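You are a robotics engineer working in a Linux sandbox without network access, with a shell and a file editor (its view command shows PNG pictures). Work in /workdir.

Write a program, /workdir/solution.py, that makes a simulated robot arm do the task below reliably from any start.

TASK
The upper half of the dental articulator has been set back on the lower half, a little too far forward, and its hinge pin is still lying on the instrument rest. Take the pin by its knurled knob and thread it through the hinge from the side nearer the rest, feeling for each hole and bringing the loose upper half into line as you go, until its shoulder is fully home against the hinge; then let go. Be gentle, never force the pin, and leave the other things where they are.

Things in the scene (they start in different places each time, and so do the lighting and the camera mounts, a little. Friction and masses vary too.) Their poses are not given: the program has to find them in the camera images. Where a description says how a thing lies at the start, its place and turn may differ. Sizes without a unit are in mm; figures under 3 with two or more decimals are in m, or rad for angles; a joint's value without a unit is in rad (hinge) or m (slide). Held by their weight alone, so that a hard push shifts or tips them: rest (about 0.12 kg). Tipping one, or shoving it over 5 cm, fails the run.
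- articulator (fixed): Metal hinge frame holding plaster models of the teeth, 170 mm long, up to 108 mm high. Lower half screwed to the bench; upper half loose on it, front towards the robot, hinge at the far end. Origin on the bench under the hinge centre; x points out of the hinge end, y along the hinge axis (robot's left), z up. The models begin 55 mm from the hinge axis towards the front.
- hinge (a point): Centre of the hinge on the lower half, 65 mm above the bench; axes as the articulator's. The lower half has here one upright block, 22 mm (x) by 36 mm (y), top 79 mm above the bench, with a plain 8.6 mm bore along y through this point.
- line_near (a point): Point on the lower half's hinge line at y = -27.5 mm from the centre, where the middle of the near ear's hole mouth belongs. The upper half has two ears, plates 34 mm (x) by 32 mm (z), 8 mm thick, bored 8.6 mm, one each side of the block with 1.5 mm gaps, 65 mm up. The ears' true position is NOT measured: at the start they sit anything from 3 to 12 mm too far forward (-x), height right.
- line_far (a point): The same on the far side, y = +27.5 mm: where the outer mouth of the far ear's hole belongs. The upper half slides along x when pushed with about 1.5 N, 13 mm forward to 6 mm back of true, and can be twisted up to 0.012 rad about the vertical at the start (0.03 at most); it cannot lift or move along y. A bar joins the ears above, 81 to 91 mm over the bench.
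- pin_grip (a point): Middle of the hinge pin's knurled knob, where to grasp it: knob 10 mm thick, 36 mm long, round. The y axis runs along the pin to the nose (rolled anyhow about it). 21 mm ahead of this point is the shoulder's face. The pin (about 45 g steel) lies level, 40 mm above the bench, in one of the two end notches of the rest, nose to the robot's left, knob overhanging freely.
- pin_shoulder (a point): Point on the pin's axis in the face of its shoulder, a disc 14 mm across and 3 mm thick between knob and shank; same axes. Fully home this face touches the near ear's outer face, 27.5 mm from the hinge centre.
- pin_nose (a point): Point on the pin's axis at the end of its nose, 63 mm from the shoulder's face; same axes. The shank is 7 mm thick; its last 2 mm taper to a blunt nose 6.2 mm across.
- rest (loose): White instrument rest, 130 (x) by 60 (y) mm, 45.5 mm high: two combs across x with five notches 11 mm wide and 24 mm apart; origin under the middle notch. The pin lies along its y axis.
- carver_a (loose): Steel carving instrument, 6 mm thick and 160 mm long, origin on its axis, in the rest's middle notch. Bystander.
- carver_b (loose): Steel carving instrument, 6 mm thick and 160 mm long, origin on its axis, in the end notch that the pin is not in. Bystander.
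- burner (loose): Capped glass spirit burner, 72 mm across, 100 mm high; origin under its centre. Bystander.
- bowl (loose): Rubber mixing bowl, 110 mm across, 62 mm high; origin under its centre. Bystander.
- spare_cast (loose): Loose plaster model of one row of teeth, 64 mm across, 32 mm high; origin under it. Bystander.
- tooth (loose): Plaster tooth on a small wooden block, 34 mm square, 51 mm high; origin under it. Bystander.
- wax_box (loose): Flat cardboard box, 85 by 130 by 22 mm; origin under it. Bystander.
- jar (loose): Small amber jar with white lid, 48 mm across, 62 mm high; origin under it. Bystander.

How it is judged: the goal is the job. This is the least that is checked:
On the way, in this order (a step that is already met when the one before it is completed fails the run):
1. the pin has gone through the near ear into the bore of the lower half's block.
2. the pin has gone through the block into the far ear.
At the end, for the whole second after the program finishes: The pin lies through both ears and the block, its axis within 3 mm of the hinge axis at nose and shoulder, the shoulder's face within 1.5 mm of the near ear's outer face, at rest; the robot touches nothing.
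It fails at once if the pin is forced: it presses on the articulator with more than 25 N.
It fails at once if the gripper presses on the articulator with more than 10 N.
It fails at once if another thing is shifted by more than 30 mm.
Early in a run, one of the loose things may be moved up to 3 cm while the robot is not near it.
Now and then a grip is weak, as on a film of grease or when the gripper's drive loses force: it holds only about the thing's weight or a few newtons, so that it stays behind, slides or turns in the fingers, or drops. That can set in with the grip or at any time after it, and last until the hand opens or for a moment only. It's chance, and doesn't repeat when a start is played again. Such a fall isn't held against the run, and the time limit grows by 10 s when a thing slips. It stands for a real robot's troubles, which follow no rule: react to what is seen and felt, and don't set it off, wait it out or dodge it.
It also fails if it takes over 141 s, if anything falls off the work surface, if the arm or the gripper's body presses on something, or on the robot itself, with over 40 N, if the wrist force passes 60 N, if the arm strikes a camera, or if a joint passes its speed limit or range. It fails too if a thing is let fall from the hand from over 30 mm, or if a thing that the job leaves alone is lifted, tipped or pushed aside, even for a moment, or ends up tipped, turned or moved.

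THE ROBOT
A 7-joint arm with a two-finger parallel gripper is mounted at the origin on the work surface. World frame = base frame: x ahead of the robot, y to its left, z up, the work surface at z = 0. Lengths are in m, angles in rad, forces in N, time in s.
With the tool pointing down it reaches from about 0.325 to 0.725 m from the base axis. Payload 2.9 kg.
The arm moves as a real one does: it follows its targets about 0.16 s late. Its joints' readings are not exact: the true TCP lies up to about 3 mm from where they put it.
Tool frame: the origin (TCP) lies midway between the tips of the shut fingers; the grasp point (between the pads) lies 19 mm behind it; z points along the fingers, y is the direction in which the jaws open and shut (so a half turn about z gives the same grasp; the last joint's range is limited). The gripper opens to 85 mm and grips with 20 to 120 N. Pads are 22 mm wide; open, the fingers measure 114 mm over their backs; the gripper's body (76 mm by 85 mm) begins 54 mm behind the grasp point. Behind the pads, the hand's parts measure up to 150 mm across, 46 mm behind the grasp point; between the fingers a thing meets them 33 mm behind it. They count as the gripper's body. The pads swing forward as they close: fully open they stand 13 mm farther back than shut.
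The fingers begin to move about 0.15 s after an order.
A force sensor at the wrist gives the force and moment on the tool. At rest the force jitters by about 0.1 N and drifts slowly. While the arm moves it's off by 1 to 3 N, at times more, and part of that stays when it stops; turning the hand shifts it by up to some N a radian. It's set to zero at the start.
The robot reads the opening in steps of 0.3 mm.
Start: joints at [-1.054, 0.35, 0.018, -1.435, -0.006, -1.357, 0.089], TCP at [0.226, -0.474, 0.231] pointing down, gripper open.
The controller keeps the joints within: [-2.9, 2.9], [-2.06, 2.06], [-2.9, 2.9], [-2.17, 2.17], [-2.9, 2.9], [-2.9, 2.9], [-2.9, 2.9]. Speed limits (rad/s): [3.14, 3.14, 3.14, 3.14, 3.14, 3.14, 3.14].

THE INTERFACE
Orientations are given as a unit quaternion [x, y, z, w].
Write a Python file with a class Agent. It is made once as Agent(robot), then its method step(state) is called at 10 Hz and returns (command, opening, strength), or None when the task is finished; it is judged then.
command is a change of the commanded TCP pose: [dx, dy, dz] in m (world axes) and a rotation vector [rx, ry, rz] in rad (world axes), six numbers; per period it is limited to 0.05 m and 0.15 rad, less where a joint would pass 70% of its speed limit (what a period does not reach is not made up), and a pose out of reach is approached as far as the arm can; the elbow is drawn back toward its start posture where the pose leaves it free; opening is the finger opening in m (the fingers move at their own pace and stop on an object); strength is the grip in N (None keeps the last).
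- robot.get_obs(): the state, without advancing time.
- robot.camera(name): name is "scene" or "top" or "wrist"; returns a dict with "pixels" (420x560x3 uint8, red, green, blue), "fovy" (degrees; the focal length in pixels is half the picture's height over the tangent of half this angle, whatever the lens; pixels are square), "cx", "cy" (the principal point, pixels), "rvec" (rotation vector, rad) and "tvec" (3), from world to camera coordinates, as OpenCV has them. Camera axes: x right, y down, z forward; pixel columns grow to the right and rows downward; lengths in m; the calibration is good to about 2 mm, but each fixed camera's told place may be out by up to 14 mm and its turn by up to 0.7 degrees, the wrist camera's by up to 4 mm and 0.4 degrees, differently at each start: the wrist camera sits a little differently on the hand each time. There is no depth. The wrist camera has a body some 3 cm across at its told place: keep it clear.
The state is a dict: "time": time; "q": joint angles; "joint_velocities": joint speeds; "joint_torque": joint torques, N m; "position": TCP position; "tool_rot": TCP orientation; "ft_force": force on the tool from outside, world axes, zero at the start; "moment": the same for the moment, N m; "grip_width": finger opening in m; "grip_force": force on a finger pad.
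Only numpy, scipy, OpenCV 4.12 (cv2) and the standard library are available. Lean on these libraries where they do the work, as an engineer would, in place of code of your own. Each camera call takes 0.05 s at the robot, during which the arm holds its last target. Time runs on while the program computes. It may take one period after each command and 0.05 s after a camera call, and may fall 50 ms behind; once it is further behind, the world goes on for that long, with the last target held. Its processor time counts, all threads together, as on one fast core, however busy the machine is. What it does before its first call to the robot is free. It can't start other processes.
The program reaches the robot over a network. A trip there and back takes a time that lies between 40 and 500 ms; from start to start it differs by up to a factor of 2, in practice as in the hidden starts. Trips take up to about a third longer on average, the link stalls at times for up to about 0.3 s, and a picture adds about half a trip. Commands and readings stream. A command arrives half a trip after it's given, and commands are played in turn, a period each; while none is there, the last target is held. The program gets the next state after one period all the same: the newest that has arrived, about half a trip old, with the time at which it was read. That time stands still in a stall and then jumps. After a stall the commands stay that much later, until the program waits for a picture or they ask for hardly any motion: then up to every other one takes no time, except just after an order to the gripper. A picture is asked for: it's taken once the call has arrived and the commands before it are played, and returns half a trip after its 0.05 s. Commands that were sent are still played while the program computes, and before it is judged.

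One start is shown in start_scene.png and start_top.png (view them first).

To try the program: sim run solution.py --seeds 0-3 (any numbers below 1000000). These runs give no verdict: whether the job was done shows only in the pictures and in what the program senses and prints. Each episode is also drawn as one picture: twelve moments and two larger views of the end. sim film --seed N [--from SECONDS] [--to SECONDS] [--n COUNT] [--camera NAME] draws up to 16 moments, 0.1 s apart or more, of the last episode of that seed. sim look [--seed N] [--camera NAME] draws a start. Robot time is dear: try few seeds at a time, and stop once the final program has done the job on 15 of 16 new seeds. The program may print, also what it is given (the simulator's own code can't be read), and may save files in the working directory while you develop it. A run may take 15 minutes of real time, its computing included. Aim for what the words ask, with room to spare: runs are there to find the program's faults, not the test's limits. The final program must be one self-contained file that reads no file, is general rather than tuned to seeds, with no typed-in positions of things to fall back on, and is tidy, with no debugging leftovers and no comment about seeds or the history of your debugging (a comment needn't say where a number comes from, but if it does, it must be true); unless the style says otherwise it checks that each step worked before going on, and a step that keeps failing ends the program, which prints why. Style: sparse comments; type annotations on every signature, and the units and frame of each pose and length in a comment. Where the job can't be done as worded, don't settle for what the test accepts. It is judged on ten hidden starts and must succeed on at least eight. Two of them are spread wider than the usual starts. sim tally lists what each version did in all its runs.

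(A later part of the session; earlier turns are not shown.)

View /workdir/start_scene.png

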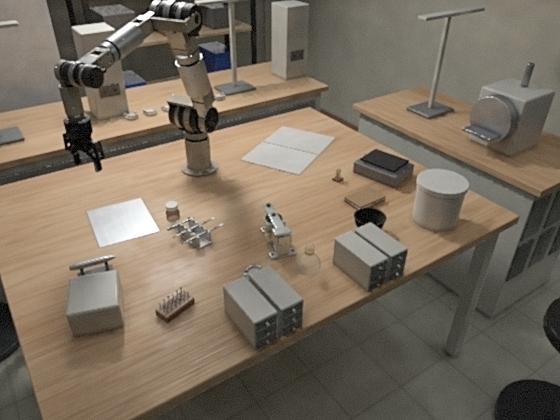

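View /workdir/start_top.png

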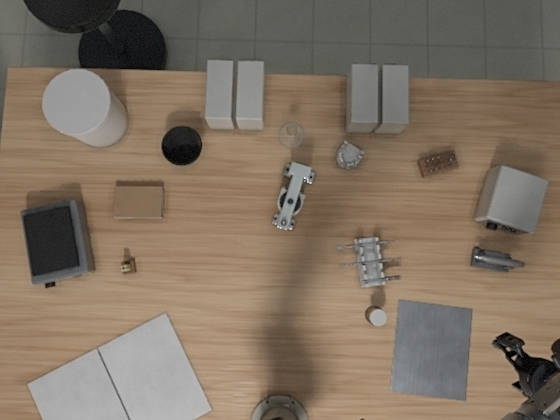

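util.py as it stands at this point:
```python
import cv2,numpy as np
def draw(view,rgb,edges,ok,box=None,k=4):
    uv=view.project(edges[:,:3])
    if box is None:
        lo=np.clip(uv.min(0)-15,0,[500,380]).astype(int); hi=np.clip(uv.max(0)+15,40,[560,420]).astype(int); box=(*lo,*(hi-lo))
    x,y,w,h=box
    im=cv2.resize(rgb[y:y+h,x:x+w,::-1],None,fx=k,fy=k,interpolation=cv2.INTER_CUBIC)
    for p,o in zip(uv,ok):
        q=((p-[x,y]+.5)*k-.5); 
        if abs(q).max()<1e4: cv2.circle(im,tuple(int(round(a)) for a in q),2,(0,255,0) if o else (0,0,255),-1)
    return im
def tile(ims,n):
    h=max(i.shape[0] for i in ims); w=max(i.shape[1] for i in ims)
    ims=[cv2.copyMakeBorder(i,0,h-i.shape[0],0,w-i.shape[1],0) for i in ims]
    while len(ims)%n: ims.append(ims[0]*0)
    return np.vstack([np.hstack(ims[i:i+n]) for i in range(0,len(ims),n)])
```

```bash
cd /workdir; cat > solution.py <<'E'
"""Thread the hinge pin of a dental articulator, guided by the wrist camera and by touch.

Units: m, rad, N, s. Model shapes are written in mm and scaled by MM. Frames:
  world  the robot's base, as the joint readings have it
  tool   at the TCP, z along the fingers, y between the jaws, the camera on the +x side
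  pin    at the middle of the knob, y towards the nose, z on the upper side
  base   on the bench under the hinge centre, x out of the hinge end, y along the hinge, z up
  mouth  axes of base, at the point where the near ear's hole mouth belongs; y is depth of insertion
"""
from __future__ import annotations

from collections.abc import Callable, Generator, Sequence
from dataclasses import dataclass
from typing import Any, TypeVar

import cv2
import numpy as np
from scipy.ndimage import map_coordinates
from scipy.optimize import least_squares
from scipy.spatial.transform import Rotation

cv2.setNumThreads(1)

T = TypeVar("T")
Array = np.ndarray
Command = tuple[Array, float, float]
Steps = Generator[Command, None, T]
Patch = tuple[float, float, float, float, float]

MM = 1e-3
PERIOD = 0.1
X, Y, Z = np.eye(3)

NOSE = 84 * MM * Y                        # pin frame, m
MOUTH = np.array([0, -27.5, 65]) * MM     # base frame, m
EAR_Y = 23.5 * MM                         # base frame, m: middle of either ear
PLAY = 0.8 * MM                           # m: shank in a bore, each way
REST_HEIGHT, BENCH_HEIGHT = 40 * MM, 8 * MM   # world z of the knob's axis, m
BENCH_PITCH = -0.06                       # rad: the pin lying on its shoulder and nose
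CARRY_HEIGHT = 0.15                       # world z of the knob, m

# Depths of the nose (mouth frame y, m).
STANDOFF, IN_EAR, BLOCK_FACE, IN_BLOCK, FAR_FACE, IN_FAR_EAR, HOME = np.array([-7, 6, 9.5, 15, 47, 52, 63]) * MM

WIDE, AJAR, SHUT = 0.085, 0.032, 0.0      # finger openings, m
GRIP, SOFT_GRIP = 70.0, 20.0              # N
TOUCH, SEATED = 3.0, 4.5                  # N along the pin


class Failure(Exception):
    """A step cannot be completed."""


class Slip(Exception):
    """The pin is no longer held as it was."""


def unit(v: Array) -> Array:
    return v / np.linalg.norm(v, axis=-1, keepdims=True)


def turn(rotvec: Array) -> Array:
    return cv2.Rodrigues(np.asarray(rotvec, float))[0]


def wrap(angle: float) -> float:
    return (angle + np.pi) % (2 * np.pi) - np.pi


def bearing(v: Array) -> float:
    return float(np.arctan2(v[1], v[0]))


@dataclass(frozen=True)
class Pose:
    """A child frame in its parent: origin p (m) and rotation matrix r."""

    p: Array
    r: Array

    def __matmul__(self, other: Pose) -> Pose:
        return Pose(self.at(other.p), self.r @ other.r)

    def inv(self) -> Pose:
        return Pose(-self.r.T @ self.p, self.r.T)

    def at(self, points: Array) -> Array:
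        return self.p + points @ self.r.T

    def shifted(self, shift: Array) -> Pose:
        """Moved by shift (m, parent axes)."""
        return Pose(self.p + shift, self.r)

    def nudged(self, x: Array) -> Pose:
        """Moved by x[:3] (m) and turned by x[3:6] (rad), in its own axes."""
        return self @ Pose(x[:3], turn(x[3:6]))


def pin_pose(p: Array, heading: float, pitch: float) -> Pose:
    """Pin in the world: knob at p (m), nose towards heading and raised by pitch (rad)."""
    return Pose(p, turn(Z * (heading - np.pi / 2)) @ turn(X * pitch))


def pitch_of(pin: Pose) -> float:
    return float(np.arcsin(pin.r[2, 1]))


def grasp_pose(lean: float, depth: float) -> Pose:
    """Tool in the pin frame: leaning back from the nose by lean (rad), tips depth (m) past the axis."""
    r = turn(X * lean) @ np.c_[Y, X, -Z]
    return Pose(-3 * MM * Y + depth * r[:, 2], r)


# Leaning back lets the camera see the nose and the ear's face together.
FREE_GRASP = grasp_pose(0.5, 11 * MM)
BENCH_GRASP = grasp_pose(0.22, 4 * MM)


class View:
    """One picture, with the camera's pose in the world."""

    def __init__(self, shot: dict[str, Any], mount_error: Array) -> None:
        """mount_error: true minus told place of the camera (m, camera axes)."""
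        rgb = shot["pixels"].astype(np.float32)
        light, warmth = rgb.mean(axis=2), rgb[..., 0] - rgb[..., 2]
        saturation = warmth / (light + 10)
        # Each channel is scaled by the wooden bench, which fills most of any picture.
        self.light, self.warmth, saturation = (
            c / np.float32(np.percentile(c[::4, ::4], 70)) for c in (light, warmth, saturation))
        self.grey = np.clip(1.5 - 2 * saturation, 0, 1)
        self.focal = rgb.shape[0] / 2 / np.tan(np.radians(shot["fovy"]) / 2)
        self.centre = np.array([shot["cx"], shot["cy"]])
        self.told = Pose(np.asarray(shot["tvec"], float), turn(shot["rvec"])).inv()
        self.pose = self.told.shifted(self.told.r @ mount_error)

    def project(self, points: Array) -> Array:
        """World points (m) to pixels."""
        local = (points - self.pose.p) @ self.pose.r
        return self.centre + self.focal * local[..., :2] / np.maximum(local[..., 2:], MM)

    def greyness(self, points: Array) -> Array:
        return map_coordinates(self.grey, self.project(points).T[::-1], order=1)

    def plan(self, image: Array, centre: Array, half: float, scale: float) -> Array:
        """The level square centre +- half (world, m) at scale m per pixel; columns along x, rows along y."""
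        square = np.array([[-1, -1, 0], [1, -1, 0], [1, 1, 0], [-1, 1, 0]]) * 0.02
        warp = cv2.getPerspectiveTransform(np.float32((square[:, :2] + half) / scale),
                                           np.float32(self.project(centre + square)))
        size = round(2 * half / scale) + 1
        return cv2.warpPerspective(image, warp, (size, size), flags=cv2.INTER_LINEAR | cv2.WARP_INVERSE_MAP,
                                   borderValue=0.5)


# Plan templates: (x0, x1, y0, y1) in mm in the thing's frame and a weight, painted in order.
ARTICULATOR_PLAN = [(-173, 29, -26, 26, -1), (-29, 29, -38, 38, -1), (-125, -50, -38, 38, 0), (17, 25, -20, 20, 0),
                    (-161, -17, -15, 15, 1), (-17, 17, -27.5, 27.5, 1)]
REST_PLAN = [(-88, 88, -52, 52, -1), (-70, 70, -35, 35, 0), (-63, 63, -28, 28, 1)]
KNOB_PLAN = [(-3.5, 3.5, -14, 16, 1)] + [(-3.5, 3.5, y - 0.6, y + 0.6, -1) for y in np.arange(-12.5, 15, 3)]


def search_plan(view: View, image: Array, patches: Sequence[Patch], centre: Array, half: float, scale: float,
                yaws: Array) -> tuple[float, Pose]:
    """Best contrast of a template in the square centre +- half (world, m), and its world pose."""
    plan = view.plan(image, centre, half, scale)
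    radius = max(np.hypot(max(-x0, x1), max(-y0, y1)) for x0, x1, y0, y1, _ in patches)
    fine = 4
    n = int(np.ceil(radius * MM / scale))
    ticks = (np.arange((2 * n + 1) * fine) - ((2 * n + 1) * fine - 1) / 2) * scale / MM / fine
    weights = np.zeros((len(ticks), len(ticks)), np.float32)
    for x0, x1, y0, y1, weight in patches:
        weights[np.ix_((ticks >= y0) & (ticks <= y1), (ticks >= x0) & (ticks <= x1))] = weight
    weights = np.where(weights > 0, weights / np.sum(weights > 0), weights / np.sum(weights < 0))
    weights = cv2.resize(weights.astype(np.float32), (2 * n + 1,) * 2, interpolation=cv2.INTER_AREA) * fine ** 2
    hits = []
    for yaw in yaws:
        kernel = cv2.warpAffine(weights, cv2.getRotationMatrix2D((n, n), -np.degrees(yaw), 1), weights.shape)
        _, score, _, cell = cv2.minMaxLoc(cv2.filter2D(plan, -1, kernel, borderType=cv2.BORDER_REPLICATE))
        hits.append((score, Pose(centre + np.r_[np.array(cell) * scale - half, 0], turn(Z * yaw))))
    return max(hits, key=lambda hit: hit[0])


# An edge sample is a row: point (m), direction along the edge, direction across it, kind.
GREY_TO_WOOD, DARK_TO_LIGHT, DARK_LINE = range(3)


def edge(points: Array, along: Array, across: Array, kind: int = GREY_TO_WOOD) -> Array:
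    """Samples at points (mm)."""
    n = len(points)
    return np.c_[points * MM, np.broadcast_to(along, (n, 3)), np.broadcast_to(across, (n, 3)), np.full(n, kind)]


def line(a: Sequence[float], b: Sequence[float], across: Array, count: int, kind: int = GREY_TO_WOOD) -> Array:
    """Samples from a to b (mm)."""
    return edge(np.linspace(a, b, count), unit(np.subtract(b, a)), across, kind)


def circle(centre: Sequence[float], radius: float, u: Array, v: Array, count: int, kind: int = GREY_TO_WOOD) -> Array:
    """Samples on a circle (mm) in the plane of u and v."""
    angle = np.linspace(0, 2 * np.pi, count, endpoint=False)[:, None]
    across = np.cos(angle) * u + np.sin(angle) * v
    return edge(centre + radius * across, np.cos(angle) * v - np.sin(angle) * u, across, kind)


def placed(edges: Array, pose: Pose) -> Array:
    return np.c_[pose.at(edges[:, :3]), edges[:, 3:6] @ pose.r.T, edges[:, 6:9] @ pose.r.T, edges[:, 9]]


# Tool frame: the tips of the open pads.
FINGER_EDGES = np.vstack([part for s in (1, -1) for part in (
    line((8, s * 42.5, -13), (-8, s * 42.5, -13), -s * Y, 10, DARK_TO_LIGHT),
    line((11, s * 43.5, -13), (11, s * 45.5, -13), X, 4, DARK_TO_LIGHT))])

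# Base frame, seen from the near side. Level faces look grey, upright ones mirror the wood.
UPPER_EDGES = np.vstack([
    line((-15, -27.7, 91), (15, -27.7, 91), -Y, 8), line((-15, 27.7, 91), (15, 27.7, 91), Y, 8),
    line((-16.8, 17, 91), (-16.8, 26, 91), -X, 4), line((-16.8, -17, 91), (-16.8, -26, 91), -X, 3),
    line((-20, 15, 91), (-50, 15, 91), Y, 8), line((-122, 15, 91), (-148, 15, 91), Y, 8),
    line((-20, -15, 91), (-48, -15, 91), -Y, 7), line((-125, -15, 91), (-157, -15, 91), -Y, 7),
    line((-161, -13, 91), (-161, 5, 91), -X, 6),
    line((-15, -27.5, 48.9), (15, -27.5, 48.9), Z, 8), line((-17, -27.5, 50), (-17, -27.5, 58), X, 3),
    line((-13, -27.5, 82), (13, -27.5, 82), Z, 8, DARK_LINE), circle((0, -27.5, 65), 4.1, X, Z, 16)])
LOWER_EDGES = np.vstack([
    line((-14, -42.4, 6.7), (14, -42.4, 6.7), -Y, 8), circle((0, -34.8, 9.9), 4.1, X, Y, 14, DARK_TO_LIGHT),
    line((16.8, -41, 6.7), (16.8, -15, 6.7), X, 10), line((-16.8, -41, 6.7), (-16.8, -21, 6.7), -X, 8),
    line((-50, -18, 6.7), (-19, -18, 6.7), -Y, 8), line((-50, 18, 6.7), (-35, 18, 6.7), Y, 4),
    line((-155, -29.1, 6.7), (-133, -29.1, 6.7), -Y, 8), line((-157.3, -27, 6.7), (-157.3, -17, 6.7), -X, 4)])

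# Rows of pin_edges.
SHANK, KNOB, SHOULDER, TIP, BUTT, RINGS = (
    slice(a, b) for a, b in ((0, 30), (30, 46), (46, 58), (58, 63), (63, 68), (68, 78)))


def pin_edges(eye: Array) -> Array:
    """The pin's outline and rings (pin frame) as seen from eye (pin frame, m)."""
    up = unit(eye * [1, 0, 1])
    side = np.cross(Y, up)
    # The rim of a round steel part mirrors the bench, so it looks a little thinner than it is.
    parts = [line(s * radius + Y * y0, s * radius + Y * y1, s, count)
             for radius, y0, y1, count in ((3.2, 25, 81, 15), (4.7, -16, 15, 8)) for s in (side, -side)]
    for s in (side, -side):
        parts += [line(s * 6.7 + Y * 18.8, s * 6.7 + Y * 20.2, s, 3),
                  line(s * 4.6 + up * 5.3 + Y * 21, s * 6.2 + up * 3.2 + Y * 21, Y, 3)]
    angle = np.linspace(-0.4, 0.4, 5)[:, None]
    for y, radius, outward in ((84, 3.1, Y), (-18, 5, -Y)):
        facing = np.tanh((y * MM * Y - eye) @ outward / (3 * MM))
        parts.append(edge(y * Y + radius * (np.cos(angle) * up * facing + np.sin(angle) * side), side, outward))
    parts.append(edge(np.arange(14.5, -13, -3)[:, None] * Y + 5 * up, side, Y, DARK_LINE))
    return np.vstack(parts)


def find_edges(view: View, edges: Array, reach: float) -> tuple[Array, Array, Array]:
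    """For each sample (world): the best edge within reach (pixels), its normal, and whether there is one."""
    uv = view.project(edges[:, :3])
    along, across = (view.project(edges[:, :3] + edges[:, k:k + 3] * 1e-4) - uv for k in (3, 6))
    along = unit(along + 1e-12)
    normal = along[:, ::-1] * [1, -1]
    normal *= np.sign(np.sum(normal * across, axis=1, keepdims=True))
    steps = np.arange(-reach - 2, reach + 2.01, 0.5)
    grid = (uv[:, None, None] + steps[:, None, None] * normal[:, None, None]
            + np.array([[-1], [0], [1]]) * along[:, None, None])
    warmth, light = (map_coordinates(image, [grid[..., 1], grid[..., 0]], order=1, cval=np.nan).mean(axis=2)
                     for image in (view.warmth, view.light))
    kind = edges[:, 9:]
    profile = np.where(kind == GREY_TO_WOOD, warmth, light)
    valley = (profile[:, 6:] + profile[:, :-6]) / 2 - profile[:, 3:-3]
    rise = (profile[:, 6:] + profile[:, 5:-1] - profile[:, 1:-5] - profile[:, :-6]) / 2
    response = np.nan_to_num(np.where(kind == DARK_LINE, valley, rise))
    steps, inner = steps[4:-4], response[:, 1:-1]
    peak = (inner >= response[:, 2:]) & (inner > response[:, :-2])
    best = np.argmax(peak * inner * (1 - 0.4 * (steps / reach) ** 2), axis=1)
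    rows = np.arange(len(edges))
    low, top, high = (response[rows, best + k] for k in range(3))
    found = peak[rows, best] & (top > 0.13)
    offset = steps[best] + 0.25 * (high - low) / np.maximum(2 * top - low - high, 1e-6)
    return uv + np.where(found, offset, 0)[:, None] * normal, normal, found


def fit(view: View, model: Callable[[Array], Array], sigma: Array, reaches: Sequence[float],
        usable: Array | bool = True) -> tuple[Array, Array]:
    """Parameters (prior 0 +- sigma) that lay model's edges on the picture's, and which samples agree."""
    def misses(x: Array) -> Array:
        return np.sum((view.project(model(x * sigma)[:, :3]) - target) * normal, axis=1)

    def residuals(x: Array) -> Array:
        return np.r_[1.5 * np.arctan(misses(x)[found] / max(1.0, reach / 2.5)), x]

    x = np.zeros(len(sigma))
    for reach in reaches:
        target, normal, found = find_edges(view, model(x * sigma), reach)
        found &= usable
        x = least_squares(residuals, x, max_nfev=6).x
    return x * sigma, found & (np.abs(misses(x)) < 1.0)


def seen_pin(view: View, pin: Pose) -> Array:
    return placed(pin_edges(pin.inv().at(view.pose.p)), pin)


def fit_pin(view: View, pin: Pose, sigma: Sequence[float], reaches: Sequence[float],
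            usable: Array | bool = True) -> tuple[Pose, Array]:
    """Refine pin (world). sigma: sideways, lengthways, up (m), pitch, heading (rad)."""
    def moved(x: Array) -> Pose:
        return pin.nudged(np.insert(x, 4, 0))

    shape = pin_edges(pin.inv().at(view.pose.p))
    x, agree = fit(view, lambda x: placed(shape, moved(x)), np.array(sigma), reaches, usable)
    return moved(x), agree


def fit_loose_pin(view: View, guess: Pose) -> tuple[Pose, float]:
    """Fit the pin (world) near guess, and rate the fit from 0 to 1."""
    outline = np.arange(RINGS.stop) < RINGS.start
    pin, _ = fit_pin(view, guess, (0.005, 0.008, 0.008, 0.03, 0.1), (14, 8, 4), outline)
    pin, agree = fit_pin(view, pin, (0.002, 0.002, 0.006, 0.15, 0.03), (3, 2, 2))
    for height, pitch in ((REST_HEIGHT, 0.0), (BENCH_HEIGHT, BENCH_PITCH)):
        if abs(pin.p[2] - height) < 7 * MM and abs(pitch_of(pin) - pitch) < 0.07:
            lying = pin_pose(pin.p, bearing(pin.r[:, 1]), pitch)
            pin, agree = fit_pin(view, lying, (0.002, 0.002, 0.006, 1e-4, 0.03), (3, 2))
    rating = np.mean([agree[part].mean() for part in (SHANK, KNOB, TIP, BUTT, RINGS, RINGS)])
    return pin, float(rating)


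def find_pin(view: View, centre: Array, half: float, heights: Sequence[float], yaws: Array) -> Pose | None:
    """The pin (world), by the rings on its knob, in the square centre +- half (m) at one of heights (m)."""
    image = np.minimum(view.light, 1.2) * cv2.blur(view.grey, (5, 5))
    fits = []
    for height in heights:
        _, knob = search_plan(view, image, KNOB_PLAN, np.r_[centre[:2], height + 5 * MM], half, 0.6 * MM, yaws)
        knob = knob.shifted(unit(view.pose.p - knob.p) * -5 * MM)
        fits += [fit_loose_pin(view, Pose(knob.p, knob.r @ turn(Z * flip))) for flip in (0, np.pi)]
    pin, rating = max(fits, key=lambda hit: hit[1])
    return pin if rating > 0.5 else None


@dataclass(frozen=True)
class Articulator:
    base: Pose            # in the world
    slide: float          # m: upper half along base x
    twist: float          # rad: upper half about base z

    def edges(self) -> Array:
        upper = self.base @ Pose(X * self.slide, turn(Z * self.twist))
        return np.vstack([placed(UPPER_EDGES, upper), placed(LOWER_EDGES, self.base)])

    def mouth(self) -> Pose:
        """The mouth frame in the world, levelled."""
        return Pose(self.base.at(MOUTH), turn(Z * bearing(self.base.r[:, 0])))

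    def near_ear(self) -> float:
        """Base x of the near ear's hole (m)."""
        return self.slide + self.twist * EAR_Y

    def far_ear(self) -> float:
        """Base x of the far ear's hole (m)."""
        return self.slide - self.twist * EAR_Y


def fit_articulator(view: View, guess: Articulator, sigma: Sequence[float], reaches: Sequence[float],
                    pin: Pose | None) -> tuple[Articulator, int]:
    """Refine guess, leaving out what pin (world) hides, and count the samples that agree.

    sigma: place (m), tilt, yaw (rad), slide (m), twist (rad).
    """
    def moved(x: Array) -> Articulator:
        hinge = Pose(65 * MM * Z, np.eye(3))
        return Articulator((guess.base @ hinge).nudged(x) @ hinge.inv(), guess.slide + x[6], guess.twist + x[7])

    usable: Array | bool = True
    if pin is not None:
        showing = np.clip(-guess.mouth().inv().at(pin.p)[1], 0.02, NOSE[1] + 2 * MM)
        axis = view.project(pin.at(np.linspace(-0.02, showing, 60)[:, None] * Y))
        usable = np.linalg.norm(view.project(guess.edges()[:, :3])[:, None] - axis, axis=2).min(axis=1) > 10
    x, agree = fit(view, lambda x: moved(x).edges(), np.repeat(sigma, (3, 2, 1, 1, 1)), reaches, usable)
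    return moved(x), int(agree.sum())


def track_pin(view: View, pin: Pose, showing: float) -> Pose:
    """Where the gripped pin (world) has got to; it can be seen up to showing (pin frame y, m)."""
    def support(slide: float) -> float:
        found = find_edges(view, seen_pin(view, pin.shifted(pin.r[:, 1] * slide)), 1.5)[2]
        return found[SHOULDER].sum() + 2 * found[RINGS][:5].sum() + found[BUTT].sum() / 2 - abs(slide) / (4 * MM)

    slide = max(np.arange(-9, 9.1, 1) * MM, key=support)
    pin = pin.shifted(pin.r[:, 1] * slide)
    usable = pin_edges(Z)[:, 1] < showing
    usable[KNOB] = usable[BUTT] = False
    turned = False
    if showing > NOSE[1]:
        # A pin that turns in the fingers looks shorter or longer.
        along = np.arange(26, 100, 0.5)[:, None] * MM * Y
        bare = view.greyness(pin.at(along + 3 * MM * Z)) < 0.4
        end = along[np.argmax(bare)] if bare.any() else along[-1]
        flanks = view.greyness(pin.at(end + np.array([[-7, -3, 0], [7, -3, 0]]) * MM))
        turned = bare.any() and (end[1] < NOSE[1] - 2 * MM or flanks.max() < 0.5)
        usable[TIP] = turned
        if turned:
            pitches = np.arange(-1.2, 0.3, 0.01)
            noses = np.array([pin.nudged(np.r_[0, 0, 0, a, 0, 0]).at(NOSE + 3 * MM * Z) for a in pitches])
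            gap = np.linalg.norm(view.project(noses) - view.project(pin.at(end + 3 * MM * Z)), axis=1)
            pitch = pitches[np.argmin(gap + 3 * np.abs(pitches))]
            if abs(pitch) > 0.25:
                raise Slip("the pin has turned in the fingers")
            pin = pin.nudged(np.r_[0, 0, 0, pitch, 0, 0])
    pin, agree = fit_pin(view, pin, (0.001, 0.002, 1e-4, 0.05 if turned else 1e-4, 0.02), (3, 2), usable)
    if agree[RINGS].sum() < 3:
        raise Slip("the knob is not where it was gripped")
    return pin


class Arm:
    """Motion and sensing. All poses are of the tool in the world."""

    def __init__(self, robot: Any) -> None:
        self.robot = robot
        self.state: dict[str, Any] = {}
        self.target = Pose(np.zeros(3), np.eye(3))
        self.mount = Pose(np.zeros(3), np.eye(3))     # camera in the tool frame, as told
        self.mount_error = np.zeros(3)                # m, camera axes
        self.force_zero = np.zeros(3)
        self.opening, self.strength = WIDE, GRIP
        self.holding = False

    def pose(self) -> Pose:
        return Pose(np.array(self.state["position"]), Rotation.from_quat(self.state["tool_rot"]).as_matrix())

    def force(self) -> Array:
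        """Force on the tool since the last tare (N, world axes)."""
        return self.state["ft_force"] - self.force_zero

    def look(self) -> tuple[View, Pose]:
        """A wrist picture and the tool's pose when it was taken."""
        view = View(self.robot.camera("wrist"), self.mount_error)
        self.state = self.robot.get_obs()
        return view, view.told @ self.mount.inv()

    def send(self, target: Pose) -> Steps[None]:
        change = np.r_[target.p - self.target.p, Rotation.from_matrix(target.r @ self.target.r.T).as_rotvec()]
        self.target = target
        yield change, self.opening, self.strength
        if self.holding and self.state["grip_width"] < 3 * MM:
            raise Slip("the pin has dropped")

    def wait(self, periods: int) -> Steps[None]:
        for _ in range(periods):
            yield from self.send(self.target)

    def tare(self) -> Steps[None]:
        samples = []
        for _ in range(3):
            yield from self.wait(1)
            samples.append(self.state["ft_force"])
        self.force_zero = np.mean(samples, axis=0)

    def settle(self, tolerance: float, periods: int = 25) -> Steps[None]:
        """Wait until the tool stays within tolerance (m) of its target."""
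        calm = 0
        for _ in range(periods):
            yield from self.wait(1)
            calm = calm + 1 if np.linalg.norm(self.pose().p - self.target.p) < tolerance else 0
            if calm == 3:
                return

    def move(self, goal: Pose, speed: float = 0.3, force_limit: float = np.inf) -> Steps[bool]:
        """Go to goal smoothly, at up to speed (m/s); stop short if the force passes force_limit (N)."""
        def coordinates(pose: Pose) -> Array:
            # Yaw is counted from straight outwards, which keeps the last joint inside its range.
            yaw, pitch, roll = Rotation.from_matrix(pose.r @ flip).as_euler("ZYX")
            return np.r_[pose.p, bearing(pose.p) + wrap(yaw - bearing(pose.p)), pitch, roll]

        flip = turn(X * np.pi)
        start = coordinates(self.target)
        way = coordinates(goal) - start
        distance, angle = np.linalg.norm(way[:3]), np.linalg.norm(way[3:])
        duration = max(distance / speed * 1.57, angle / 1.2 * 1.57, 0.3 + np.sqrt(distance / 0.08))
        for phase in np.linspace(0, np.pi, int(duration / PERIOD) + 2)[1:]:
            now = start + way * (1 - np.cos(phase)) / 2
            yield from self.send(Pose(now[:3], Rotation.from_euler("ZYX", now[3:]).as_matrix() @ flip))
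            if np.linalg.norm(self.force()) > force_limit:
                yield from self.move(self.pose().shifted(-unit(way[:3] + 1e-9) * 2 * MM))
                return False
        return True

    def set_fingers(self, opening: float) -> Steps[None]:
        """Open or close to opening (m) and wait until the fingers have stopped."""
        self.opening, self.holding = opening, False
        for _ in range(25):
            width = self.state["grip_width"]
            yield from self.wait(1)
            now = self.state["grip_width"]
            gripping = opening == SHUT and self.state["grip_force"] > 0.8 * self.strength
            if abs(now - width) < 0.5 * MM and (gripping or abs(now - opening) < 2 * MM):
                return


class Agent:
    def __init__(self, robot: Any) -> None:
        self.robot = robot
        self.arm = Arm(robot)
        self.top: View
        self.articulator: Articulator
        self.measured = False                         # whether the wrist camera has seen the articulator
        self.held = FREE_GRASP.inv()                  # pin in the tool frame
        self.plan = self.run()

    def step(self, state: dict[str, Any]) -> Command | None:
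        self.arm.state = state
        return next(self.plan, None)

    def report(self, text: str) -> None:
        print(f"{self.arm.state['time']:6.1f} s  {text}")

    def run(self) -> Steps[None]:
        try:
            rest = yield from self.survey()
            pin = yield from self.find_on_rest(rest)
            for _ in range(5):
                try:
                    yield from self.pick(pin)
                    yield from self.thread()
                    pin = yield from self.let_go()
                    if self.is_home(pin):
                        self.report("done: the pin is home")
                        return
                except Slip as slip:
                    self.report(f"slip: {slip}")
                    pin = yield from self.recover()
            raise Failure("the pin keeps slipping or will not stay home")
        except Failure as failure:
            self.report(f"giving up: {failure}")

    # Finding things

    def survey(self) -> Steps[Pose]:
        """Calibrate the wrist camera, find the articulator roughly, and return the rest (world)."""
        arm = self.arm
        view, _ = arm.look()
        arm.target = tool = arm.pose()
        arm.mount = tool.inv() @ view.told
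        # The controller's own target may differ from the first reading; a small move brings them together.
        yield from arm.send(tool.shifted(2 * MM * Z))
        self.top = View(self.robot.camera("top"), np.zeros(3))
        error, agree = fit(view, lambda x: placed(FINGER_EDGES, tool.shifted(-view.pose.r @ x)),
                           np.full(3, 4 * MM), (12, 8, 4, 2))
        if agree.mean() < 0.6:
            raise Failure("the fingertips cannot be seen in the wrist picture")
        arm.mount_error = error

        yaws = np.arange(-0.8, 0.81, 0.08)
        score, upper = search_plan(self.top, self.top.grey, ARTICULATOR_PLAN, self.workspace(0.091), 0.45, 3 * MM, yaws)
        if score < 0.35:
            raise Failure("no articulator in the top picture")
        self.articulator = Articulator(upper.shifted(-0.091 * Z), 0.0, 0.0)
        others = self.top.grey.copy()
        outline = self.top.project(upper.at(np.array([[-170, -35, 0], [25, -35, 0], [25, 35, 0], [-170, 35, 0]]) * MM))
        cv2.fillConvexPoly(others, np.int32(outline), 0.0)
        score, rest = search_plan(self.top, others, REST_PLAN, self.workspace(0.025), 0.45, 3 * MM, yaws)
        if score < 0.35:
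            raise Failure("no instrument rest in the top picture")
        yield from arm.wait(12)
        arm.target = arm.pose()
        return rest

    @staticmethod
    def workspace(height: float) -> Array:
        """The middle of the arm's reach (world, m) at height."""
        return np.array([0.525, 0.0, height])

    def hover(self, spot: Array, heading: float, lean: float, distance: float) -> Steps[View]:
        """Take a picture with spot (world, m) distance (m) away, clear of the fingers."""
        r = (pin_pose(spot, heading, 0) @ grasp_pose(lean, 0)).r
        ahead = self.arm.mount.at(distance * unit(np.array([0, -0.15, 1])))
        yield from self.arm.move(Pose(spot - r @ ahead, r))
        yield from self.arm.settle(3 * MM)
        return self.arm.look()[0]

    def find_on_rest(self, rest: Pose) -> Steps[Pose]:
        spot = rest.at(np.array([0, -0.045, 0.015]))
        yaw = bearing(rest.r[:, 0])
        for distance in (0.23, 0.27, 0.21):
            view = yield from self.hover(spot, yaw + np.pi / 2, 0.4, distance)
            pin = find_pin(view, spot, 0.12, [REST_HEIGHT], yaw + np.arange(-0.45, 0.46, 0.09))
            if pin is not None:
                return pin
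        raise Failure("no pin on the rest")

    def find_fallen(self, place: Array) -> Steps[Pose]:
        """Search the bench around place (world, m) for the pin."""
        arm = self.arm
        arm.opening = WIDE
        yield from arm.move(arm.target.shifted(Z * max(0.0, 0.13 - arm.target.p[2])))
        for dx, dy in ((0, 0), (0, -0.1), (0.11, 0), (-0.11, 0), (0, 0.1), (0.11, -0.13), (-0.11, -0.13), (0, -0.22)):
            spot = np.r_[place[:2] + [dx, dy], BENCH_HEIGHT]
            view = yield from self.hover(spot, np.pi / 2, 0.26, 0.27)
            pin = find_pin(view, spot, 0.16, [BENCH_HEIGHT, 0.03, 0.048], np.arange(0, np.pi, 0.13))
            if pin is not None:
                return pin
        raise Failure("the fallen pin cannot be found")

    def observe(self) -> None:
        """Update the pin in the hand and the articulator from one wrist picture."""
        view, tool = self.arm.look()
        pin = self.check_grip(view, tool)
        if self.measured:
            sigma, reaches = (0.002, 0.002, 0.003, 0.004, 0.01), (6, 3, 2)
        else:
            base = self.articulator.base
            _, upper = search_plan(view, view.grey, ARTICULATOR_PLAN, base.at(np.array([-0.03, 0, 0.091])), 0.17,
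                                   2 * MM, bearing(base.r[:, 0]) + np.arange(-0.2, 0.21, 0.02))
            self.articulator = Articulator(Pose(upper.at(np.array([7.5, 0, -91]) * MM), upper.r), -7.5 * MM, 0.0)
            sigma, reaches = (0.005, 0.004, 0.03, 0.004, 0.007), (12, 8, 5, 3, 2)
        self.articulator, count = fit_articulator(view, self.articulator, sigma, reaches, pin)
        if count < 35:
            raise Failure("the articulator cannot be made out in the wrist picture")
        self.measured = True

    def check_grip(self, view: View, tool: Pose) -> Pose:
        """Follow the pin's place in the hand and return its world pose."""
        pin = tool @ self.held
        showing = np.inf
        if self.measured and self.is_engaged(pin, -3 * MM):
            showing = -self.articulator.mouth().inv().at(pin.p)[1] - 8 * MM
        now = track_pin(view, pin, showing)
        shift = pin.inv().at(now.at(NOSE)) - NOSE
        if np.abs(shift[1:]).max() > 0.6 * MM:
            self.report(f"the nose has moved in the hand by {np.round(shift / MM, 1)} mm")
            self.held = tool.inv() @ now
        return now

    def is_engaged(self, pin: Pose, depth: float = 2 * MM) -> bool:
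        """Whether the nose of pin (world) is on the hinge line and past depth (m)."""
        x, y, z = self.articulator.mouth().inv().at(pin.at(NOSE))
        return bool(self.measured and y > depth and abs(x) < 0.02 and abs(z) < 0.01)

    def is_home(self, pin: Pose) -> bool:
        gap = HOME - self.articulator.mouth().inv().at(pin.at(NOSE))[1]
        self.report(f"gap at the shoulder {gap / MM:.1f} mm")
        return self.is_engaged(pin) and gap < 1.1 * MM

    # Handling the pin

    def pick(self, pin: Pose) -> Steps[None]:
        """Grip the knob of pin (world) and check the hold."""
        arm = self.arm
        grasp = FREE_GRASP if pin.p[2] > 0.025 else BENCH_GRASP

        def tool_for(pin: Pose) -> Pose:
            # Past the last joint's range the jaws meet the knob askew and turn it as they close.
            heading = bearing(pin.p) + np.clip(wrap(bearing(pin.r[:, 1]) - bearing(pin.p)), -2.65, 2.65)
            return pin_pose(pin.p, heading, pitch_of(pin)) @ grasp

        engaged = self.is_engaged(pin)
        arm.opening, arm.strength = AJAR, GRIP
        if not engaged:
            above = tool_for(pin).shifted(Z * 0.045)
            if arm.target.p[2] > above.p[2] + 0.06:
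                yield from arm.move(Pose(np.r_[above.p[:2], arm.target.p[2]], above.r))
            for _ in range(3):
                yield from arm.move(above)
                yield from arm.settle(1.5 * MM)
                pin, rating = fit_loose_pin(arm.look()[0], pin)
                if rating < 0.45:
                    raise Slip("the pin is not where it was seen")
                above = tool_for(pin).shifted(Z * 0.045)
                if np.linalg.norm(above.p - arm.target.p) < 8 * MM:
                    break
        yield from arm.tare()
        goal = tool_for(pin)
        clear = yield from arm.move(goal.shifted(Z * 8 * MM), 0.06, 5.0)
        if not (clear and (yield from arm.move(goal, 0.012, 5.0))):
            self.report("the fingers met something on the way to the knob")
        yield from arm.settle(0.6 * MM)
        yield from arm.set_fingers(SHUT)
        if not 5 * MM < arm.state["grip_width"] < 12 * MM:
            raise Slip("the fingers did not close on the knob")
        arm.holding = True

        view, tool = arm.look()
        local = tool.inv().at(pin.p) * [1, 0, 1]
        pin, agree = fit_pin(view, tool @ Pose(local, grasp.inv().r), (0.001, 0.002, 0.001, 0.001, 0.005), (3, 2))
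        self.held = tool.inv() @ pin
        self.report(f"gripped with {arm.state['grip_force']:.0f} N")
        if not engaged:
            yield from self.lift()

    def lift(self) -> Steps[None]:
        """Raise the pin a little, see that it came along, then take it to carrying height."""
        arm = self.arm
        start, held = arm.target, self.held
        try:
            yield from arm.move(start.shifted(Z * 8 * MM))
            yield from arm.settle(2 * MM)
            self.check_grip(*arm.look())
            if np.linalg.norm(self.held.at(NOSE) - held.at(NOSE)) > 2.5 * MM:
                raise Slip("the pin stayed behind")
        except Slip:
            if arm.state["grip_width"] > 3 * MM:
                yield from arm.move(start.shifted(Z * MM), force_limit=6.0)
                yield from arm.settle(MM, 12)
            yield from arm.set_fingers(AJAR)
            self.held = held
            raise
        yield from arm.move(arm.target.shifted(Z * (CARRY_HEIGHT - (arm.target @ self.held).p[2])), 0.2)

    def recover(self) -> Steps[Pose]:
        """Get the pin out of the hand safely and find it again (world)."""
        arm = self.arm
        pin = arm.pose() @ self.held
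        gripped = arm.holding and arm.state["grip_width"] > 3 * MM
        arm.holding = False
        if self.is_engaged(pin):
            try:
                return (yield from self.let_go())
            except Slip:
                pass
        elif gripped:
            yield from self.lay_down()
            pin = arm.pose() @ self.held
        else:
            yield from arm.set_fingers(AJAR)
            if pin.p[2] < REST_HEIGHT + 0.015:
                yield from arm.move(arm.target.shifted(Z * 0.045))
                yield from arm.settle(2 * MM)
                pin, rating = fit_loose_pin(arm.look()[0], pin)
                if rating > 0.55:
                    return pin
        return (yield from self.find_fallen(pin.at(0.02 * Y)))

    def clear_spot(self) -> Array:
        """A bare patch of bench (world, m) close to the hand."""
        half, scale, centre = 0.45, 5 * MM, self.workspace(0.02)
        bare = self.top.plan(self.top.grey, centre, half, scale) < 0.3
        room = cv2.distanceTransform(np.uint8(bare), cv2.DIST_L2, 5) * scale
        spots = centre[:2] + np.stack(np.indices(room.shape)[::-1], axis=-1) * scale - half
        merit = np.minimum(room, 0.11) - 0.1 * np.linalg.norm(spots - self.arm.target.p[:2], axis=-1)
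        merit[np.abs(np.linalg.norm(spots, axis=-1) - 0.5) > 0.12] = -np.inf
        return np.r_[spots.reshape(-1, 2)[np.argmax(merit)], 0]

    def lay_down(self) -> Steps[None]:
        """Lay a pin that may be hanging from the fingers on the bench, trailing its nose."""
        arm = self.arm
        spot = self.clear_spot()

        def tool_at(back: float, height: float) -> Pose:
            return pin_pose(spot - back * Y + height * Z, np.pi / 2, 0) @ FREE_GRASP

        yield from arm.move(arm.target.shifted(Z * max(0.0, CARRY_HEIGHT - arm.target.p[2])))
        yield from arm.move(tool_at(-0.035, CARRY_HEIGHT + 0.01))
        arm.strength = SOFT_GRIP
        yield from arm.move(tool_at(-0.035, 0.095))
        yield from arm.tare()
        for angle in np.linspace(0, np.arccos(0.022 / 0.095), 45):
            yield from arm.send(tool_at(0.085 * np.sin(angle) - 0.035, 0.095 * np.cos(angle)))
            if np.linalg.norm(arm.force()) > 15:
                break
        yield from arm.settle(2 * MM, 12)
        yield from arm.set_fingers(AJAR)

    def let_go(self) -> Steps[Pose]:
        """Release the pin in the hinge, draw back, and return its pose as seen (world)."""
        arm = self.arm
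        pin = arm.pose() @ self.held
        yield from arm.set_fingers(AJAR)
        yield from arm.move(arm.target.nudged(np.r_[0, 0, -0.03, 0, 0, 0]))
        yield from arm.settle(1.5 * MM)
        view, _ = arm.look()
        self.articulator, _ = fit_articulator(view, self.articulator, (0.002, 0.002, 0.003, 0.002, 0.01), (5, 3, 2), pin)
        mouth = self.articulator.mouth()
        depth = mouth.inv().at(pin.at(NOSE))[1]
        # The hole leaves the pin free to slide, and to sag about the mouth while it is in the ear alone.
        fits = []
        for slide in np.arange(-9, 4, 1.5) * MM:
            for sag in [0.0] if depth > 0.025 else [0.0, 0.08, 0.16, 0.24, 0.32]:
                pivot = mouth @ Pose(X * self.articulator.near_ear() * (depth < IN_BLOCK), turn(X * sag))
                guess = pivot @ Pose((depth + slide) * Y - NOSE, np.eye(3))
                found = find_edges(view, seen_pin(view, guess), 2.0)[2]
                fits.append((found[SHOULDER].sum() + 2 * found[BUTT].sum() + found[RINGS].sum(), guess))
        pin = max(fits, key=lambda hit: hit[0])[1]
        usable = pin_edges(Z)[:, 1] < max(NOSE[1] - depth - 8 * MM, 16 * MM)
        pin, agree = fit_pin(view, pin, (0.002, 0.002, 0.0005, 0.002 if depth > 0.025 else 0.04, 0.02), (3, 2), usable)
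        if agree[RINGS].sum() < 6:
            raise Slip("the pin has left the hinge")
        return pin

    # Threading

    def nose(self) -> Array:
        """The nose in the mouth frame (m)."""
        return (self.articulator.mouth().inv() @ self.arm.pose() @ self.held).at(NOSE)

    def tool_with_nose_at(self, nose: Array) -> Pose:
        """The tool (world) with the pin along the hinge line and its nose at nose (mouth frame, m)."""
        tool = self.articulator.mouth() @ Pose(nose - NOSE, np.eye(3))
        pin_in_tool = Pose(self.held.p, np.c_[unit(np.cross(self.held.r[:, 1], up := np.cross(Y, self.held.r[:, 1]))),
                                              self.held.r[:, 1], unit(up)])
        return tool @ pin_in_tool.inv()

    def place_nose(self, nose: Array, speed: float = 0.05) -> Steps[None]:
        yield from self.arm.move(self.tool_with_nose_at(nose), speed)
        yield from self.arm.settle(0.5 * MM, 15)

    def push(self, aim: Array, depth: float, speed: float, limit: float) -> Steps[bool]:
        """Advance the nose along the line through aim (mouth frame, m) to depth (m) at speed (m/s).

        Stops at limit (N). The arm is springy, so keeping its target only a little ahead of the last
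        reading bounds the force however late the readings are. Within the bore, aim yields to side forces.
        """
        arm = self.arm
        axes = self.articulator.mouth().r
        aim[1] = (self.articulator.mouth().inv() @ arm.target @ self.held).at(NOSE)[1]
        best, stuck = -np.inf, 0
        while stuck < 30:
            nose, force = self.nose(), arm.force() @ axes
            if -force[1] > limit:
                return False
            if nose[1] > depth - 1.5 * MM and aim[1] >= depth:
                return True
            best, stuck = (nose[1], 0) if nose[1] > best + 0.3 * MM else (best, stuck + 1)
            lead = aim[1] - nose[1]
            allowed = 2 * MM + speed * 0.4
            rate = speed if lead < allowed else 1.5 * MM * (lead < allowed + 2.5 * MM)
            aim[1] = min(aim[1] + rate * PERIOD, depth)
            if nose[1] > IN_BLOCK:
                aim[::2] += 0.03 * MM * np.clip(force[::2] - np.clip(force[::2], -1.5, 1.5), -3, 3)
            yield from arm.send(self.tool_with_nose_at(aim))
        return False

    def thread(self) -> Steps[None]:
        if self.is_engaged(self.arm.pose() @ self.held):
            yield from self.place_nose(self.nose() * [1, 1, 0], 0.015)
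        else:
            yield from self.approach()
            yield from self.enter_ear()
        if self.nose()[1] < IN_BLOCK - 2 * MM:
            yield from self.enter_block()
        yield from self.drive_home()

    def approach(self) -> Steps[None]:
        """Carry the pin to the hinge and stop just short of the near ear."""
        arm = self.arm
        yield from arm.move(self.tool_with_nose_at(np.array([0, -0.03, CARRY_HEIGHT - MOUTH[2]])))
        yield from arm.settle(2 * MM)
        self.observe()
        yield from arm.move(self.tool_with_nose_at(np.array([self.articulator.near_ear(), -0.014, 0.004])), 0.12)
        yield from self.place_nose(np.array([self.articulator.near_ear(), STANDOFF, 0]))
        self.observe()
        self.report(f"the near ear is {-self.articulator.near_ear() / MM:.1f} mm too far forward")

    def enter_ear(self) -> Steps[None]:
        for dx, dz in np.array([(0, 0), (0, 1.4), (0, -1.4), (0, 2.8), (0, -2.8), (1.4, 0), (-1.4, 0), (0, 4.2), (0, -4.2)]) * MM:
            aim = np.array([self.articulator.near_ear() + dx, -3.5 * MM, dz])
            yield from self.place_nose(aim)
            yield from self.arm.tare()
            yield from self.push(aim, IN_EAR, 0.004, TOUCH)
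            yield from self.arm.wait(3)
            self.observe()
            if self.nose()[1] > 3.5 * MM:
                self.report("in the near ear")
                return
            self.report("the nose met the ear's face")
            yield from self.place_nose(np.array([aim[0], STANDOFF, dz]))
            self.observe()
        raise Failure("the near ear's hole cannot be found")

    def line_up(self, height: float) -> Steps[None]:
        """With the nose in the near ear at height (mouth frame z, m), slide the upper half into line."""
        for _ in range(4):
            error = self.articulator.far_ear()
            if abs(error) < 0.6 * MM:
                return
            ear = self.articulator.near_ear()
            before = self.nose()[0]
            x = ear - error - np.sign(error) * max(PLAY, -np.sign(error) * (before - ear))
            yield from self.arm.move(self.tool_with_nose_at(np.array([x, IN_EAR, height])), 0.006, 12.0)
            yield from self.arm.settle(0.6 * MM, 14)
            # The upper half has come along with the nose.
            slide = self.articulator.slide + np.clip(ear, self.nose()[0] - PLAY, self.nose()[0] + PLAY) - ear
            self.articulator = Articulator(self.articulator.base, slide, self.articulator.twist)
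            self.observe()
            self.report(f"ears at {self.articulator.near_ear() / MM:.1f} and {self.articulator.far_ear() / MM:.1f} mm")
        if abs(self.articulator.far_ear()) > 1.5 * MM:
            raise Slip("the upper half does not follow the pin")

    def enter_block(self) -> Steps[None]:
        height = self.nose()[2]
        yield from self.line_up(height)
        for dx, dz in np.array([(0, 0), (1.2, 0), (-1.2, 0), (0, 1), (0, -1), (2.4, 0), (-2.4, 0)]) * MM:
            aim = np.array([dx, IN_EAR, height + dz])
            yield from self.place_nose(aim, 0.006)
            yield from self.push(aim, IN_BLOCK + 2 * MM, 0.004, TOUCH + 0.5)
            self.observe()
            if self.nose()[1] > BLOCK_FACE + 3 * MM:
                self.report("in the block")
                return
            self.report("the nose met the block's face")
        raise Failure("the block's bore cannot be found")

    def drive_home(self) -> Steps[None]:
        arm = self.arm
        aim = (self.articulator.mouth().inv() @ arm.target @ self.held).at(NOSE)
        if self.nose()[1] < FAR_FACE - 8 * MM:
            yield from self.push(aim, FAR_FACE - 4 * MM, 0.010, SEATED)
        for dx, dz in np.array([(0, 0), (-1, 0), (1, 0), (-2, 0), (2, 0), (0, 1), (0, -1), (0, 0)]) * MM:
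            trial = aim + [dx, 0, dz]
            if dx or dz:
                trial[1] = self.nose()[1] - 4 * MM
                yield from self.place_nose(trial, 0.006)
            yield from self.push(trial, HOME + 5 * MM, 0.004, SEATED)
            yield from arm.send(self.tool_with_nose_at(np.array([trial[0], self.nose()[1] + MM, trial[2]])))
            self.check_grip(*arm.look())
            depth = self.nose()[1]
            self.report(f"stopped with the nose {depth / MM:.1f} mm in")
            if depth > HOME - 2.5 * MM:
                return
        raise Failure("the pin will not go home")
E
cat > devtail.py <<'E'

import pickle as _pk, time as _tm, os as _os
_Base=Agent
class _Rob:
    def __init__(s,r,rec): s.r=r; s.rec=rec
    def get_obs(s): return s.r.get_obs()
    def camera(s,n):
        c=s.r.camera(n); a=s.ag
        s.rec['shots'].append(dict(c,name=n,st=s.r.get_obs(),me=a.arm.mount_error.copy(),held=(a.held.p,a.held.r))); return c
_REC={'shots':[],'log':[],'fits':[]}
_fit=fit
def fit(view,model,sigma,reaches,usable=True):
    x,ok=_fit(view,model,sigma,reaches,usable); _REC['fits'].append((len(_REC['shots'])-1,view.project(model(x)[:,:3]),ok,x)); return x,ok
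class Agent(_Base):
    def __init__(s,robot):
        r=_Rob(robot,_REC); r.ag=s; super().__init__(r); s.id=None
    def observe(s):
        super().observe(); a=s.articulator; m=a.mouth()
        print('        obs#%d mouth'%(len(_REC['shots'])-1),np.round(m.p*1e3,1),'yaw %.4f slide %.2f tw %.4f n=%d'%(bearing(m.r[:,0]),a.slide*1e3,a.twist,_REC['fits'][-1][2].sum()),'nose',np.round(s.nose()*1e3,1),'F',np.round(s.arm.force()@m.r,1))
    def step(s,st):
        if s.id is None: s.id='%05d'%(int(abs(st['q']).sum()*1e6)%100000); print('id',s.id)
        try: o=super().step(st)
        except Exception:
            import traceback; traceback.print_exc(file=__import__('sys').stdout); o=None
        e=dict(st,cmd=s.arm.target.p,op=s.arm.opening)
        if s.measured:
            m=s.articulator.mouth(); e.update(nose=s.nose(),aim=(m.inv()@s.arm.target@s.held).at(NOSE),F=s.arm.force()@m.r)
        _REC['log'].append(e)
        if o is None or (st['time']>136 and len(_REC['log'])%10==0):
            print('mount',np.round(s.arm.mount_error*1e3,1),np.round(s.arm.mount.p*1e3,1)); _pk.dump(_REC,open('d/r%s.pkl'%s.id,'wb'))
        return o
E
cat > t0.py <<'E'
import pickle,time; from solution import *; from util import *
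np.set_printoptions(precision=3,suppress=True,linewidth=200)
s1,_=pickle.load(open('d/e1.pkl','rb')); s2,_=pickle.load(open('d/e2.pkl','rb'))
for f in [f'pics/look_{i}.png' for i in range(1,7)]+['start_top.png']:
    t=time.time(); v=View(dict(s1[0],pixels=cv2.imread(f)[...,::-1]),np.zeros(3)); yaws=np.arange(-0.8, 0.81, 0.08)
    sc,u=search_plan(v,v.grey,ARTICULATOR_PLAN,Agent.workspace(.091),.45,.003,yaws)
    o=v.grey.copy(); cv2.fillConvexPoly(o,np.int32(v.project(u.at(np.array([[-170, -35, 0], [25, -35, 0], [25, 35, 0], [-170, 35, 0]]) * MM))),0.)
    sc1,u1=search_plan(v,o,ARTICULATOR_PLAN,Agent.workspace(.091),.45,.003,yaws)
    s,r=search_plan(v,o,REST_PLAN,Agent.workspace(.025),.45,.003,yaws)
    cv2.circle(o,tuple(np.int32(v.project(r.p)).tolist()),35,0.,-1)
    s_,r_=search_plan(v,o,REST_PLAN,Agent.workspace(.025),.45,.003,yaws)
    print(round(sc,2),v.project(u.p),round(bearing(u.r[:,0]),2),'2nd',round(sc1,2),v.project(u1.p),'| rest',round(s,2),v.project(r.p),round(bearing(r.r[:,0]),2),'2nd',round(s_,2),v.project(r_.p),time.time()-t)
me=np.array([-1.43,-3.5,1.55])*MM
for c in (s1[1],s1[2],s1[3],s2[3],s2[4]):
    t=time.time(); v=View(c,me); p=find_pin(v,np.array([.45,-.3,.04]),.12,[.04],-.3+np.arange(-.45,.46,.09)); print(p and (p.p,bearing(p.r[:,1]),pitch_of(p),fit_loose_pin(v,p)[1]),time.time()-t)
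mount=Pose(s2[0]['st']['position'],Rotation.from_quat(s2[0]['st']['tool_rot']).as_matrix()).inv()@View(s2[0],me).told
v=View(s2[6],me); tool=v.told@mount.inv(); pin,ok=fit_pin(v,tool@Pose(tool.inv().at(p.p)*[1,0,1],FREE_GRASP.inv().r),(0.001, 0.002, 0.001, 0.001, 0.005), (3, 2)); held=tool.inv()@pin; print(pin.p,held.p,FREE_GRASP.inv().p,ok.astype(int))
A=None
for i in range(7,13):
    t=time.time();v=View(s2[i],me); tool=v.told@mount.inv(); pin=tool@held; now=track_pin(v,pin,np.inf if i<11 else .075); print(i,(pin.inv().at(now.at(NOSE))-NOSE)*1e3)
    if i==8:
        sc,u=search_plan(v,v.grey,ARTICULATOR_PLAN,np.array([.55,.15,.091]),.17,.002,-.3+np.arange(-.2,.21,.02)); print(sc,u.p)
        A,n=fit_articulator(v,Articulator(Pose(u.at(np.array([7.5, 0, -91]) * MM), u.r), -7.5 * MM, 0.0),(0.005, 0.004, 0.03, 0.004, 0.007), (12, 8, 5, 3, 2),pin)
    elif A: A,n=fit_articulator(v,A,(0.002, 0.002, 0.003, 0.004, 0.01), (6, 3, 2),pin)
    if A: print('   ',n,A.mouth().p*1e3,A.slide,A.twist,A.mouth().inv().at(pin.at(NOSE))*1e3,time.time()-t)
E
python3 t0.py
```

```text
0.66 [216.989 205.53 ] -0.32 2nd 0.46 [394.344 240.765] | rest 0.94 [376.335 260.449] -0.32 2nd 0.58 [152.137 151.693] 0.6176347732543945
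0.64 [239.219 178.817] 0.4 2nd 0.5 [264.404 415.086] | rest 0.94 [377.312 206.969] -0.16 2nd 0.59 [173.71  159.903] 0.6068325042724609
0.64 [277.86  203.598] -0.16 2nd 0.45 [394.87  324.718] | rest 0.94 [340.221 221.748] -0.24 2nd 0.61 [147.635 157.041] 0.6322789192199707
0.62 [252.042 188.945] -0.0 2nd 0.45 [183.044 347.723] | rest 0.95 [393.195 237.733] -0.16 2nd 0.6 [168.539 147.27 ] 0.6411628723144531
0.63 [245.078 198.235] -0.32 2nd 0.46 [298.07  411.974] | rest 0.92 [353.827 229.33 ] -0.24 2nd 0.64 [167.642 138.873] 0.629957914352417
0.63 [212.525 176.873] -0.16 2nd 0.46 [393.548 178.024] | rest 0.92 [383.938 206.885] 0.16 2nd 0.61 [151.919 120.313] 0.6460006237030029
0.62 [295.942 170.154] -0.16 2nd 0.46 [256.894 412.556] | rest 0.93 [369.642 261.67 ] 0.16 2nd 0.6 [181.604 145.003] 0.6424961090087891
(array([ 0.469, -0.329,  0.037]), 1.2418289962551727, 2.909709483129972e-07, 0.85) 0.3497922420501709
(array([ 0.468, -0.323,  0.046]), 1.1669406630371668, 0.09336731761700305, 0.7666666666666666) 0.32492637634277344
(array([ 0.468, -0.329,  0.038]), 1.2421511908323446, 4.78488894899933e-07, 0.8666666666666667) 0.3617517948150635
(array([ 0.469, -0.328,  0.04 ]), 1.2458963329610981, 1.9969509093763956e-07, 0.8555555555555555) 0.3551466464996338
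(array([ 0.469, -0.329,  0.039]), 1.2477040794019598, 2.4149324282239216e-07, 0.8555555555555555) 0.35339808464050293
[ 0.47  -0.329  0.039] [ 0.005 -0.001 -0.009] [ 0.003  0.    -0.01 ] [0 0 0 0 0 0 0 0 0 0 0 0 0 0 1 0 0 0 0 0 0 0 0 0 0 0 0 1 1 1 0 0 0 0 0 0 1 1 0 0 0 0 0 0 1 1 0 0 0 0 0 0 0 0 0 1 0 0 1 1 1 1 1 1 1 1 1 1 1 1 1 1 1 1 1 1 0 0]
7 [ 0.203 -0.095 -0.037]
8 [-0.128 -0.159 -0.597]
0.8886087536811829 [0.578 0.156 0.091]
    125 [579.191 129.912  60.596] -0.008888280336044815 0.0034599894157143277 [-10.619 -32.8    63.629] 0.27379822731018066
9 [-0.249 -0.189 -0.018]
    106 [579.456 129.131  61.457] -0.00857084163970933 0.004288856275091142 [-12.126 -32.268   2.056] 0.1055455207824707
10 [-0.325 -0.172 -0.02 ]
    93 [579.211 128.777  61.359] -0.008823180769531168 0.006343962551702588 [-10.156 -10.604   3.012] 0.10871601104736328
11 [-0.254 -0.256 -0.016]
    97 [578.926 128.652  61.452] -0.008568409604580787 0.0031295997086425243 [-9.928 -1.755 10.092] 0.10188913345336914
12 [-0.262 -0.254 -0.017]
    96 [578.877 128.724  61.377] -0.008583209014861913 0.004560791294807274 [-9.855 -1.903 10.16 ] 0.13688206672668457
```

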